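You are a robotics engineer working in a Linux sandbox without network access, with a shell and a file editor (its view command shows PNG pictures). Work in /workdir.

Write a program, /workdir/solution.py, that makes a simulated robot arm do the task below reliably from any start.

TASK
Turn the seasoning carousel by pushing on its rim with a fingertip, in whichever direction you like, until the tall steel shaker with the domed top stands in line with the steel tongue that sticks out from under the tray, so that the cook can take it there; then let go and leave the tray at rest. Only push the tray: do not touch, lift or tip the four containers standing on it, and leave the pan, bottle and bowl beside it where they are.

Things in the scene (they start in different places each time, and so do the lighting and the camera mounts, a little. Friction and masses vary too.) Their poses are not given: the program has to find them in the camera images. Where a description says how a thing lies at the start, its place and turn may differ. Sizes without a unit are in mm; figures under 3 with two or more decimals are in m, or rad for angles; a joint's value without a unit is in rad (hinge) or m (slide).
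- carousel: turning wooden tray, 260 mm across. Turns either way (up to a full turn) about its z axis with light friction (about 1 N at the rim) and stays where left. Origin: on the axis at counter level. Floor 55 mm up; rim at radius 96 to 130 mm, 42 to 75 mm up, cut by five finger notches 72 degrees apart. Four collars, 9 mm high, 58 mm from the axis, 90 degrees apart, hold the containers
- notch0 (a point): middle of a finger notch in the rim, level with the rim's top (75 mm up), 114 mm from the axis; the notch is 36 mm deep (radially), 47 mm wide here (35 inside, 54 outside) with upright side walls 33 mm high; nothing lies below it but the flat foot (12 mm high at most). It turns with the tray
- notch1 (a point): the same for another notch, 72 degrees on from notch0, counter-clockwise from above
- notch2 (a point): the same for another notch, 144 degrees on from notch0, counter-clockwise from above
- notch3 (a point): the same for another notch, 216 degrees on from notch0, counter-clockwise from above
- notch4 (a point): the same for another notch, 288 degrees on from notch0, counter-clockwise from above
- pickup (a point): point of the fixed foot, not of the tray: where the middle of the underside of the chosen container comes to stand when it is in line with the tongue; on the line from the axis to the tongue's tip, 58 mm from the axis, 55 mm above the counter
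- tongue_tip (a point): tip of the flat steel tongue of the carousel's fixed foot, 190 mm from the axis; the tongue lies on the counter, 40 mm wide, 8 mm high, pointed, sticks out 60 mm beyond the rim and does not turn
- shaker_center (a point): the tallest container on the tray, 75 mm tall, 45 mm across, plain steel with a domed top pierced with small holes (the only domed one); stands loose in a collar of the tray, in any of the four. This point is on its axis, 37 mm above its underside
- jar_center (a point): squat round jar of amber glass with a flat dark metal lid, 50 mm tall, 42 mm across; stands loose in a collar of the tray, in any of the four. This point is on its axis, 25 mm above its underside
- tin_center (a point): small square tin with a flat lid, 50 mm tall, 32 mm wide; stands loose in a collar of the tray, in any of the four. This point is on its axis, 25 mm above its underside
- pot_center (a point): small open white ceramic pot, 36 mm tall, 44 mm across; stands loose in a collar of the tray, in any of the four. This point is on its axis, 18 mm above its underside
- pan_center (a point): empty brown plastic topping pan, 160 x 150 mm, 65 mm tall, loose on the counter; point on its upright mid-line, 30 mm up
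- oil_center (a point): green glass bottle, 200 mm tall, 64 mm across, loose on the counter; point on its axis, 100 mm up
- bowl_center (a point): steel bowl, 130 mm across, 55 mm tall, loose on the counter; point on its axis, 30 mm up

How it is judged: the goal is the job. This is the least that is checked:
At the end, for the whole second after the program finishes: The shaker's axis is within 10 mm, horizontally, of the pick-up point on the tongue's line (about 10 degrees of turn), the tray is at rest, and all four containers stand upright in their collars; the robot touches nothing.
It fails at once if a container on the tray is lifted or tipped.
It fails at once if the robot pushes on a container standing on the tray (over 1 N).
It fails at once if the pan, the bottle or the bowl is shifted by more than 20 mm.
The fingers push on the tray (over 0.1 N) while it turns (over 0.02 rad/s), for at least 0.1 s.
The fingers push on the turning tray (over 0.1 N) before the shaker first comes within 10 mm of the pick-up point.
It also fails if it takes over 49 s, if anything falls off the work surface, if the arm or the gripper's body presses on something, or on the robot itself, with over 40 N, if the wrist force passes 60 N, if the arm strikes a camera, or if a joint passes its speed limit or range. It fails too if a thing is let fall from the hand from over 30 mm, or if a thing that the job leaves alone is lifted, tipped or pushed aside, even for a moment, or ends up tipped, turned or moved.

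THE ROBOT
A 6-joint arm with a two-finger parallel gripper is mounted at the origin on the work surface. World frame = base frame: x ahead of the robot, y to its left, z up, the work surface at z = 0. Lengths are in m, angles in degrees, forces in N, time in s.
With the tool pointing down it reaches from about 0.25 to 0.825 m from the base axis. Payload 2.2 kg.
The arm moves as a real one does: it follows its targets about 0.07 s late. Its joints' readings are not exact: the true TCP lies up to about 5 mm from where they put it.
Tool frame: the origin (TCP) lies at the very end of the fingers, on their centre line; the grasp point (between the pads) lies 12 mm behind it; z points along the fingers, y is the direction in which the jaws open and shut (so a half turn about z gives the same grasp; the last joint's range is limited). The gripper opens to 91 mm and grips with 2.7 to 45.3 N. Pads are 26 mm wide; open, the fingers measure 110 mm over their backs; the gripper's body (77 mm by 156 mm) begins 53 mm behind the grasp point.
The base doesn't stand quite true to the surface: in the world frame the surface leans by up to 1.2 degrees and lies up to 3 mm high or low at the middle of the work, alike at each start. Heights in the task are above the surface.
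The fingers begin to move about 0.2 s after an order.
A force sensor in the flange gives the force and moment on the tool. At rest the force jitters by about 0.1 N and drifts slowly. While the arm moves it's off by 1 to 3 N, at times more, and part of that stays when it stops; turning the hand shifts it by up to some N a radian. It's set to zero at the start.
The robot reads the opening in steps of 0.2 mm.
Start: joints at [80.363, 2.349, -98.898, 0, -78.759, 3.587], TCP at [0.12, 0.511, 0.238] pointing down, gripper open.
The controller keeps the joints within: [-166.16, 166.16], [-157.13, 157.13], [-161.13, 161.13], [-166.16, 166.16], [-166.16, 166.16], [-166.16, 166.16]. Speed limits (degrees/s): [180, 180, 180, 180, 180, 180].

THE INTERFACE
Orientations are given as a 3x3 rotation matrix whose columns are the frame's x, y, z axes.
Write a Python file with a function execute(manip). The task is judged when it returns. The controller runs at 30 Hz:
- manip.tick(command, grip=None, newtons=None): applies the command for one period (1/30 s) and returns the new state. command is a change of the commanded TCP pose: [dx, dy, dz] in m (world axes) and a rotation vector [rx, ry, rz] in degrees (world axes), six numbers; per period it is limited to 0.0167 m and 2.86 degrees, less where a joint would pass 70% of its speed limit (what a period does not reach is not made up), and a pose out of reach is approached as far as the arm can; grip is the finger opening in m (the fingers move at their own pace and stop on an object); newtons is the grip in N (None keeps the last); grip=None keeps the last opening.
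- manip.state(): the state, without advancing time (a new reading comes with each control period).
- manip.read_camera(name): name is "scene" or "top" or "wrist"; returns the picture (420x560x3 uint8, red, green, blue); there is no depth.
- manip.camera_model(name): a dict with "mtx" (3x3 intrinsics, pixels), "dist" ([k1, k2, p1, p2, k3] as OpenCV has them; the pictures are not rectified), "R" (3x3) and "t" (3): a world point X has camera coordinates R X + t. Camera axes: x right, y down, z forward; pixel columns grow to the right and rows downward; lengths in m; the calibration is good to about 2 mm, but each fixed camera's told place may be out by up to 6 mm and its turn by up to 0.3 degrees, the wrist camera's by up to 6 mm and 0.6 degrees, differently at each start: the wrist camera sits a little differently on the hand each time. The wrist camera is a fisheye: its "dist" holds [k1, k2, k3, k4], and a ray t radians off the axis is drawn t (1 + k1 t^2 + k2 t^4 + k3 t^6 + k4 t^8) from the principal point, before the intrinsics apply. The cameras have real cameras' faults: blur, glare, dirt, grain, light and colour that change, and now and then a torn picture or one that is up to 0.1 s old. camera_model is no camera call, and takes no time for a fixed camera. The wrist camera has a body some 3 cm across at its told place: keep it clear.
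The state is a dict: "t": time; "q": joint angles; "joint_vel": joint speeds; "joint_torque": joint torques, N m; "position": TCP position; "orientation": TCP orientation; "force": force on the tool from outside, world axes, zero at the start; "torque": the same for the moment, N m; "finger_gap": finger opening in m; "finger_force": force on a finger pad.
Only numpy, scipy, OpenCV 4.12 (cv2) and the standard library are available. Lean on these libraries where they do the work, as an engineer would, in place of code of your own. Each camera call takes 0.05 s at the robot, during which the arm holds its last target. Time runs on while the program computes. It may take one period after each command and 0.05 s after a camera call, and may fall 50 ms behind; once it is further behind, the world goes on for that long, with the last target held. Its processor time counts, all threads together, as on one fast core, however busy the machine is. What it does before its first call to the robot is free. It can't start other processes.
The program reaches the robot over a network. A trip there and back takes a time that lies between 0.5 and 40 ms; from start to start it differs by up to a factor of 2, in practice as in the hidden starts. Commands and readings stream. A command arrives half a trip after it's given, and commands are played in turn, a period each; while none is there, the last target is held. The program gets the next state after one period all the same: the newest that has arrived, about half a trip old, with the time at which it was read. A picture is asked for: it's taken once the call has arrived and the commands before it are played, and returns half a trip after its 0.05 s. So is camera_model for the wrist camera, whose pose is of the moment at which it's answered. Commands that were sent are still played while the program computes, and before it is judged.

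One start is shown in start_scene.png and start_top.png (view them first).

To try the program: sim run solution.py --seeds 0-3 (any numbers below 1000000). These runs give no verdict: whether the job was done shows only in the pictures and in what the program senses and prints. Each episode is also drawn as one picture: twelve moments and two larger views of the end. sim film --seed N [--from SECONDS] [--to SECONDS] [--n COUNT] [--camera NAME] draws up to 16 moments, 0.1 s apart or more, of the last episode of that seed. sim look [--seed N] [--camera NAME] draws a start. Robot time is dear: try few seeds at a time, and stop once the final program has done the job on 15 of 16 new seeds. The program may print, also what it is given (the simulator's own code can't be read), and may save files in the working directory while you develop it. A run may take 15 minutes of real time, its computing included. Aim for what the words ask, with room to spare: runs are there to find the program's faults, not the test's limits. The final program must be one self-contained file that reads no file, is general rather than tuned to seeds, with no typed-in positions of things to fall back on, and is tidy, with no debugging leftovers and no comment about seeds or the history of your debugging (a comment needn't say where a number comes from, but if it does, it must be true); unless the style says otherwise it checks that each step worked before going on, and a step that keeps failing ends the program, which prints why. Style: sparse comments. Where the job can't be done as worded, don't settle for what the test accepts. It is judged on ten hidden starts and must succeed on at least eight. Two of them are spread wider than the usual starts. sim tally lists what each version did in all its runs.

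View /workdir/start_scene.png

View /workdir/start_top.png

```bash
cd /workdir; ls -la; sim --help; sim run --help; sim look --help; sim film --help; nproc; python3 -c "import cv2, scipy; print(cv2.__version__, scipy.__version__)"
```

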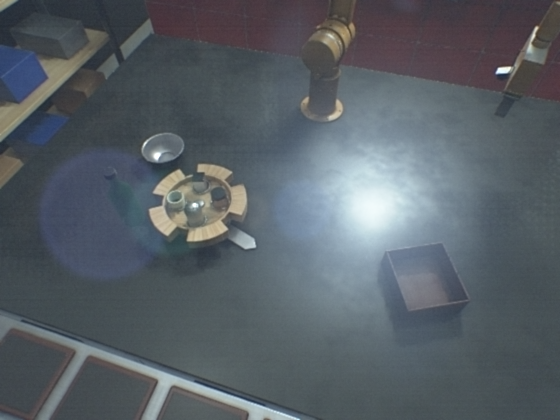

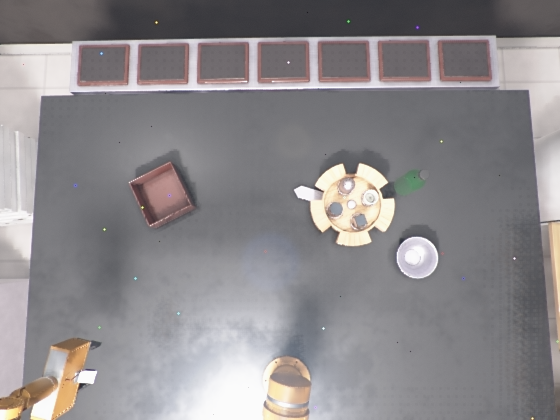

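```text
total 508
drwxr-xr-x  3 agent agent   4096 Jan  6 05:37 .
drwxr-xr-x 23 root  root    4096 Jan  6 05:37 ..
drwxr-xr-x  2 agent agent   4096 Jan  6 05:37 pics
-rw-r--r--  1 agent agent 262064 Jan  1  1970 start_scene.png
-rw-r--r--  1 agent agent 243202 Jan  1  1970 start_top.png
usage: sim [-h] {run,look,film,tally} ...

positional arguments:
  {run,look,film,tally}

options:
  -h, --help            show this help message and exit
usage: sim run [-h] [--seeds SEEDS] [--film] program

positional arguments:
  program

options:
  -h, --help     show this help message and exit
  --seeds SEEDS
  --film
usage: sim look [-h] [--seed SEED] [--camera CAMERA]

options:
  -h, --help       show this help message and exit
  --seed SEED
  --camera CAMERA
usage: sim film [-h] [--seed SEED] [--from START] [--to STOP] [--n N]
                [--camera CAMERA]

options:
  -h, --help       show this help message and exit
  --seed SEED
  --from START
  --to STOP
  --n N
  --camera CAMERA
4
4.12.0 1.16.1
```

```bash
cd /workdir; mkdir -p d; cat > probe.py <<'E'
import numpy as np, cv2, pickle, time, os
def execute(m):
    o={}
    o['state']=m.state()
    for n in ('scene','top','wrist'):
        o[n]=[m.read_camera(n) for _ in range(3)]; o[n+'_m']=m.camera_model(n)
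    k=len([f for f in os.listdir('d') if f.startswith('p')])
    pickle.dump(o,open('d/p%d_%d.pk'%(k,int(time.time()*1000)%100000),'wb'))
    print(k,o['state']); print({n:o[n+'_m'] for n in ('scene','top','wrist')})
E
time sim run probe.py --seeds 0-1; ls d pics; for s in 2 3 4 5; do sim look --seed $s --camera top; done
```

```text
seed 0: ran (1.89 s)
  peaks (forces smoothed over 0.04 s; joint_speed as a share of its limit): {'wrist_N': 0.01, 'joint_speed': 0.0}
  printed:
    1 {'t': 0.0, 'q': array([ 8.03633043e+01,  2.38494650e+00, -9.89521670e+01,  7.84133752e-03,
           -7.87580486e+01,  3.58568799e+00]), 'joint_vel': array([ 0.01475589, -0.00790973, -0.03886644, -0.03667787, -0.06427565,
            0.01916205]), 'joint_torque': array([-1.20436779e-01, -1.98607984e+01,  1.27146839e+01, -4.81908099e-01,
           -3.91423084e-02,  7.32677901e-03]), 'position': array([0.11998216, 0.51068899, 0.23764988]), 'orientation': array([[ 2.28756939e-01,  9.73483484e-01, -4.10370461e-04],
           [ 9.73482145e-01, -2.28757305e-01, -1.61498310e-03],
           [-1.66603462e-03, -3.00497262e-05, -9.99998612e-01]]), 'force': array([0., 0., 0.]), 'torque': array([-7.63415985e-05, -1.07415068e-03,  6.49764917e-04]), 'finger_force': 0.0, 'finger_gap': 0.09133200000000001}
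    {'scene': {'mtx': array([[384.58,   0.  , 279.5 ],
           [  0.  , 384.58, 209.5 ],
           [  0.  ,   0.  ,   1.  ]]), 'dist': array([-0.05,  0.06,  0.  ,  0.  ,  0.  ]), 'R': array([[-0.35887935,  0.93321035,  0.01800139],
           [ 0.76218836,  0.30413381, -0.57146438],
           [-0.5387713 , -0.19136631, -0.82042941]]), 't': array([ 0.18789786, -0.36453193,  1.34543111])}, 'top': {'mtx': array([[380.52   ,   0.     , 282.44875],
           [  0.     , 380.03   , 209.47375],
           [  0.     ,   0.     ,   1.     ]]), 'dist': array([-5.412e-02,  6.110e-02, -9.800e-04, -9.000e-05, -2.060e-02]), 'R': array([[-0.00734761, -0.99995358, -0.00623359],
           [-0.99207036,  0.00807156, -0.1254243 ],
           [ 0.12546879,  0.00526259, -0.99208361]]), 't': array([-0.00779562,  0.55732488,  1.15747765])}, 'wrist': {'mtx': array([[151.34583333,   0.        , 279.5       ],
           [  0.        , 151.34583333, 209.5       ],
           [  0.        ,   0.        ,   1.        ]]), 'dist': array([ 0.1158, -0.0274,  0.    ,  0.    ]), 'R': array([[ 0.97324192, -0.22978077,  0.00098018],
           [-0.21957619, -0.92874604,  0.2986923 ],
           [-0.06772341, -0.29091509, -0.95434897]]), 't': array([0.01490758, 0.46102182, 0.55116194])}}
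seed 1: ran (1.92 s)
  peaks (forces smoothed over 0.04 s; joint_speed as a share of its limit): {'wrist_N': 0.01, 'joint_speed': 0.0}
  printed:
    0 {'t': 0.0, 'q': array([ 8.03637800e+01,  2.38538243e+00, -9.89528304e+01,  7.36786414e-03,
           -7.87579143e+01,  3.58694615e+00]), 'joint_vel': array([-0.00931396,  0.00905784, -0.03373276, -0.02364015,  0.00270323,
            0.04953267]), 'joint_torque': array([-1.16430380e-01, -1.98850251e+01,  1.27238279e+01, -4.79164400e-01,
           -1.87265879e-02,  1.71413622e-02]), 'position': array([0.11997966, 0.51068566, 0.23764037]), 'orientation': array([[ 2.28768662e-01,  9.73480732e-01, -4.05185309e-04],
           [ 9.73479363e-01, -2.28769019e-01, -1.63294672e-03],
           [-1.68233602e-03, -2.08725000e-05, -9.99998585e-01]]), 'force': array([0., 0., 0.]), 'torque': array([0.01245002, 0.00829953, 0.0046913 ]), 'finger_force': 0.0, 'finger_gap': 0.09133200000000001}
    {'scene': {'mtx': array([[384.58,   0.  , 279.5 ],
           [  0.  , 384.58, 209.5 ],
           [  0.  ,   0.  ,   1.  ]]), 'dist': array([-0.05,  0.06,  0.  ,  0.  ,  0.  ]), 'R': array([[-0.3079897 ,  0.9512389 ,  0.01693832],
           [ 0.77140239,  0.26010408, -0.58076175],
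           [-0.5568489 , -0.16580237, -0.81389734]]), 't': array([ 0.15237808, -0.37638758,  1.32047471])}, 'top': {'mtx': array([[380.52   ,   0.     , 282.44875],
           [  0.     , 380.03   , 209.47375],
           [  0.     ,   0.     ,   1.     ]]), 'dist': array([-5.412e-02,  6.110e-02, -9.800e-04, -9.000e-05, -2.060e-02]), 'R': array([[-0.02006263, -0.99973084, -0.01165093],
           [-0.99072192,  0.02144584, -0.13420194],
           [ 0.13441568,  0.00885039, -0.99088551]]), 't': array([0.01428794, 0.55320657, 1.17578767])}, 'wrist': {'mtx': array([[151.34583333,   0.        , 279.5       ],
           [  0.        , 151.34583333, 209.5       ],
           [  0.        ,   0.        ,   1.        ]]), 'dist': array([ 0.1158, -0.0274,  0.    ,  0.    ]), 'R': array([[ 0.97324179, -0.22978134,  0.00098016],
           [-0.21957674, -0.92874597,  0.29869212],
           [-0.06772355, -0.29091487, -0.95434902]]), 't': array([0.01491089, 0.46102178, 0.55116385])}}
2 run
d:
p0_68358.pk
p1_68416.pk

pics:
picture: /workdir/pics/look_1.png
picture: /workdir/pics/look_2.png
picture: /workdir/pics/look_3.png
picture: /workdir/pics/look_4.png

real	0m4.556s
user	0m0.022s
sys	0m0.009s
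```

```bash
cd /workdir; for s in 6 7 8 9 10 11 12 13; do sim look --seed $s --camera top; done; python3 -c "
import cv2,numpy as np,pickle,glob
ims=[cv2.imread('pics/look_%d.png'%i) for i in range(1,13)]
print(ims[0].shape)
ims=[cv2.resize(i,(560,420)) for i in ims]
cv2.imwrite('m.png',np.vstack([np.hstack(ims[i:i+3]) for i in range(0,12,3)]))
r=[]
for f in sorted(glob.glob('d/p*')):
  o=pickle.load(open(f,'rb')); r.append(np.hstack([o[n][0][...,::-1] for n in ('scene','top','wrist')]))
cv2.imwrite('m2.png',np.vstack(r))
"
```

View /workdir/m.png

View /workdir/m2.png

```text
picture: /workdir/pics/look_5.png
picture: /workdir/pics/look_6.png
picture: /workdir/pics/look_7.png
picture: /workdir/pics/look_8.png
picture: /workdir/pics/look_9.png
picture: /workdir/pics/look_10.png
picture: /workdir/pics/look_11.png
picture: /workdir/pics/look_12.png
(420, 560, 3)
```

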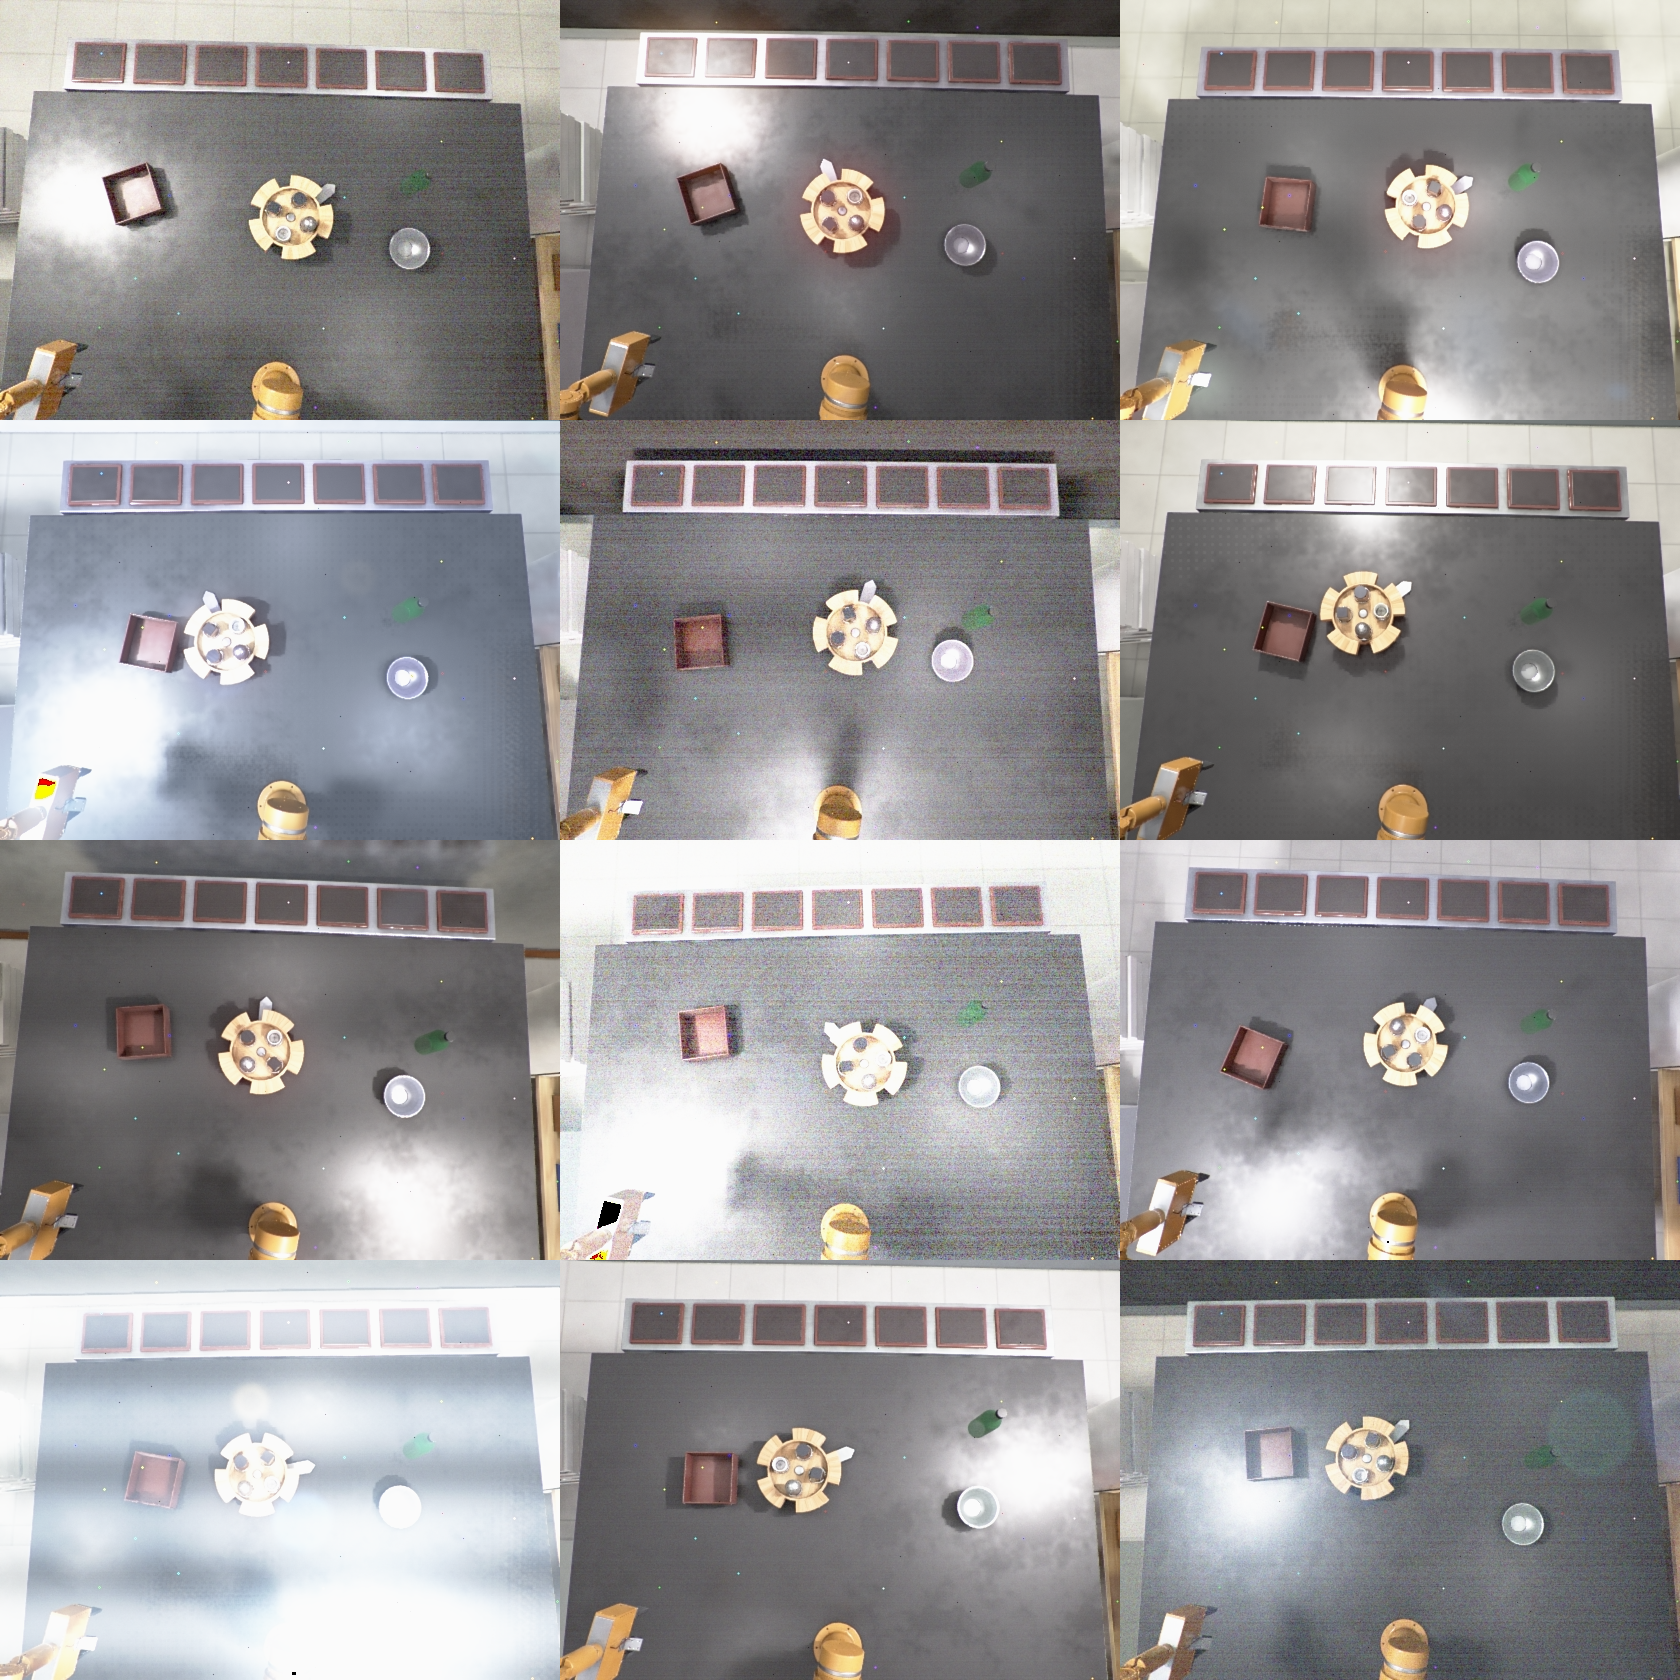

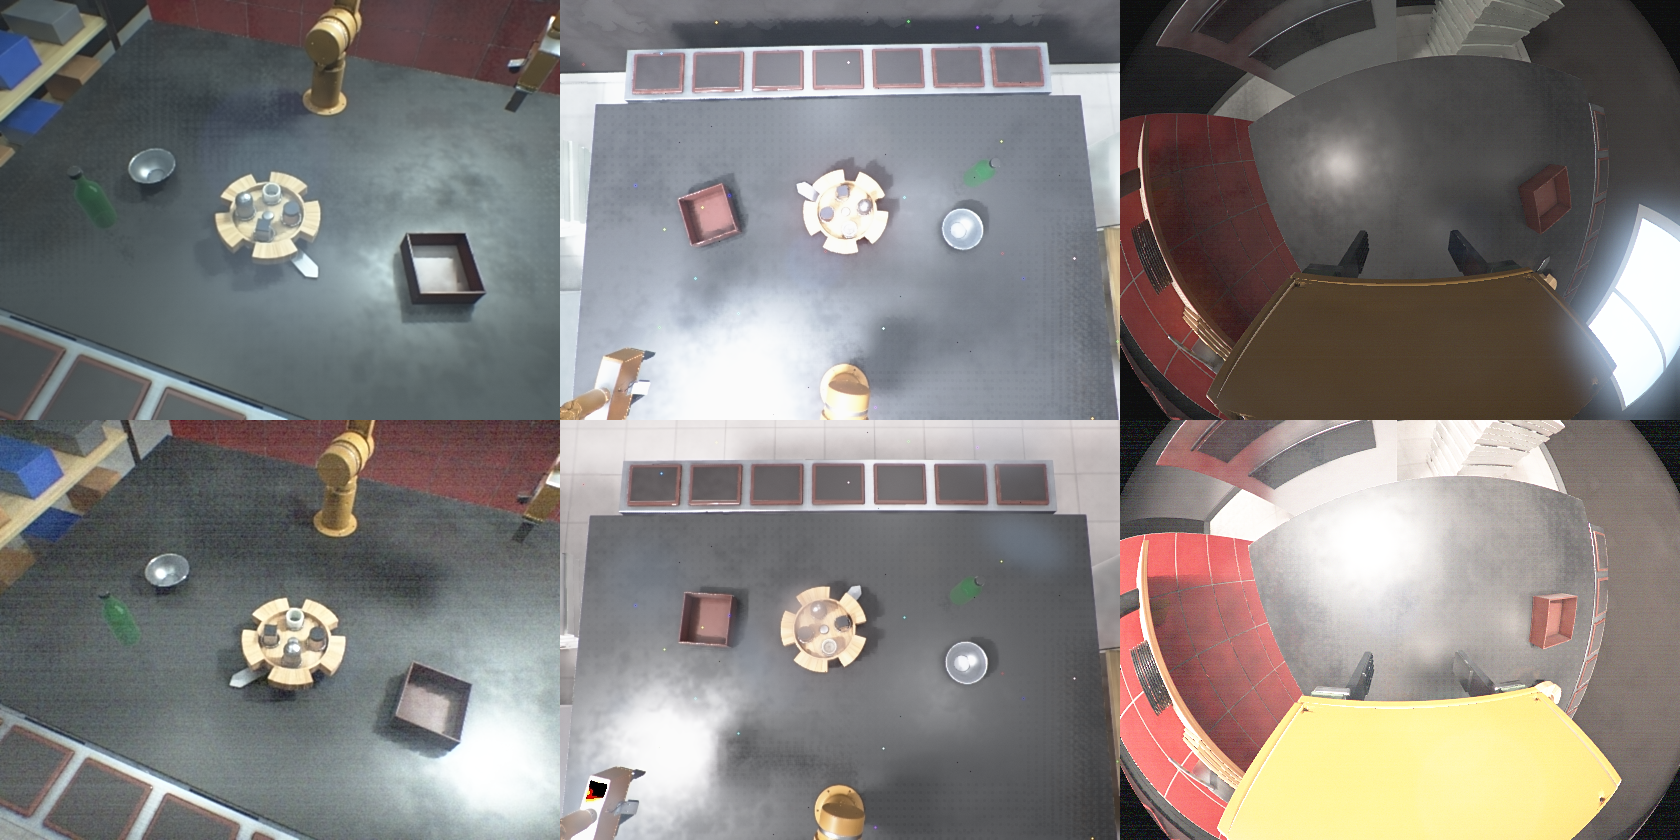

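```bash
cd /workdir; cat > lib0.py <<'E'
import numpy as np, cv2
from scipy.spatial.transform import Rotation
cv2.setNumThreads(1)
RIM_Z=0.075
def unit(a):
    return np.stack([np.cos(a), np.sin(a)], -1)
class View:
    def __init__(s, image, model, fisheye=False):
        s.image=np.asarray(image,np.float32); s.fisheye=fisheye
        s.K,s.dist,s.R,s.t=(np.asarray(model[k],float) for k in ('mtx','dist','R','t'))
        s.eye=-s.R.T@s.t
    def project(s,P):
        c=P@s.R.T+s.t
        x,y,z=c[...,0],c[...,1],c[...,2]
        if s.fisheye:
            r=np.hypot(x,y)+1e-12; a=np.arctan2(r,z)
            k=a*np.polyval(np.r_[s.dist[::-1],1],a*a)/r
            u,v=x*k,y*k
        else:
            k1,k2,p1,p2,k3=s.dist
            x,y=x/z,y/z; r2=x*x+y*y; k=1+r2*(k1+r2*(k2+r2*k3))
            u=x*k+2*p1*x*y+p2*(r2+2*x*x); v=y*k+p1*(r2+2*y*y)+2*p2*x*y
        return np.stack([s.K[0,0]*u+s.K[0,2],s.K[1,1]*v+s.K[1,2]],-1)
    def sample(s,P):
        return cv2.remap(s.image,s.project(P).astype(np.float32),None,cv2.INTER_LINEAR,borderMode=cv2.BORDER_REPLICATE)
def grid(x0,x1,y0,y1,step,z):
    X,Y=np.meshgrid(np.arange(x0,x1,step),np.arange(y0,y1,step))
    return np.dstack([X,Y,np.full_like(X,z)])
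def edge_field(img,sigma=0.8,k=6):
    img=cv2.GaussianBlur(img,(0,0),sigma)
    gx=cv2.Sobel(img,cv2.CV_32F,1,0)/8; gy=cv2.Sobel(img,cv2.CV_32F,0,1)/8
    xx,yy,xy=(gx*gx).sum(2),(gy*gy).sum(2),(gx*gy).sum(2)
    e=xx+yy; n=e+k*np.median(e)+20
    return np.dstack([(xx-yy)/n,2*xy/n]).astype(np.float32)
def rim_outline():
    pts,nor=[],[]
    for k in range(5):
        a0=np.radians(72*k)
        a=a0+np.radians(np.linspace(14,58,30))
        pts.append(.130*unit(a)); nor.append(a)
        for s in(-1,1):
            r=np.linspace(.100,.127,14); b=a0+s*np.radians(12)
            pts.append(r[:,None]*unit(b)); nor.append(np.full(len(r),b+np.pi/2))
        a=a0+np.radians(np.linspace(-8,8,8))
        pts.append(.094*unit(a)); nor.append(a)
    return np.vstack(pts),np.concatenate(nor)
RP,RN=rim_outline()
def rot(a): return np.array([[np.cos(a),-np.sin(a)],[np.sin(a),np.cos(a)]])
def search(views):
    step=.003; G=grid(.15,.95,-.6,.6,step,RIM_Z); h=46
    F=[edge_field(v.sample(G)) for v in views]
    best=(-1,)
    for a in np.radians(np.arange(0,72,3)):
        T=np.zeros((2*h+1,2*h+1,2),np.float32)
        p=np.rint(RP@rot(a).T/step).astype(int)+h
        np.add.at(T,(p[:,1],p[:,0]),unit(2*(RN+a))/len(RP))
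        S=[cv2.matchTemplate(f,T,cv2.TM_CCORR) for f in F]
        tot=sum(cv2.dilate(s,np.ones((5,5)))+.2*s for s in S)/(1.2*len(S))
        _,m,_,(i,j)=cv2.minMaxLoc(tot)
        if m>best[0]: best=(m,G[j+h,i+h,:2],a,[s[j-2:j+3,i-2:i+3].max() for s in S])
    return best
def down(yaw):
    c,s=np.cos(yaw),np.sin(yaw)
    return np.array([[c,s,0],[s,-c,0],[0,0,-1]])
E
cat > probe2.py <<'E'
exec(open('lib0.py').read()) if False else None
E
cat lib0.py > probe2.py; cat >> probe2.py <<'E'
import pickle,time
def execute(m):
    s=m.state(); o={}
    cur=[s['position'].copy(),s['orientation'].copy()]
    def move(p,yaw,v=.3,w=70):
        p0,R0=cur; d=np.array(p)-p0; rv=Rotation.from_matrix(down(yaw)@R0.T).as_rotvec(degrees=True)
        n=int(30*max(np.linalg.norm(d)/v,np.linalg.norm(rv)/w,.3)*1.57)+1
        for f in np.diff((1-np.cos(np.linspace(0,np.pi,n+1)))/2): m.tick(np.r_[d*f,rv*f],grip=0)
        for _ in range(8): s=m.tick(np.zeros(6))
        cur[:]=[np.array(p),down(yaw)]
        return s
    for n in ('scene','top'):
        o[n]=([m.read_camera(n) for _ in range(3)],m.camera_model(n))
    b=search([View(np.median(o[n][0],0),o[n][1]) for n in ('top','scene')]); c=b[1]
    print(b,m.state()['t']); o['c']=b; o['w']=[]
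    a=np.arctan2(c[1],c[0])
    move([*(c-.08*unit(a+1)),.25],a+1)
    for yaw,r,z in [(1,.08,.16),(0,.08,.16),(-1,.08,.16),(0,.17,.16),(0,.118,.11)]:
        s=move([*(c-r*unit(a+yaw)),z],a+yaw)
        o['w'].append(([m.read_camera('wrist') for _ in range(3)],m.camera_model('wrist'),s))
        print(np.round(s['position']-cur[0],4),np.round(s['force'],1),round(s['t'],1))
    pickle.dump(o,open('d/w_%d_%d.pk'%(c[0]*1000,c[1]*1000),'wb'))
E
python3 -c "
from lib0 import *
import pickle,glob,time
for f in sorted(glob.glob('d/p*')):
  o=pickle.load(open(f,'rb'));t=time.time()
  print(search([View(np.median(o[n],0),o[n+'_m']) for n in ('top','scene')]),time.time()-t)
"
```

```text
(0.8561407327651978, array([ 0.549, -0.012]), np.float64(1.0995574287564276), [np.float32(0.8734045), np.float32(0.91600657)]) 0.3302290439605713
(0.8041709065437317, array([0.549, 0.045]), np.float64(0.9424777960769379), [np.float32(0.84995866), np.float32(0.8371941)]) 0.3189053535461426
```

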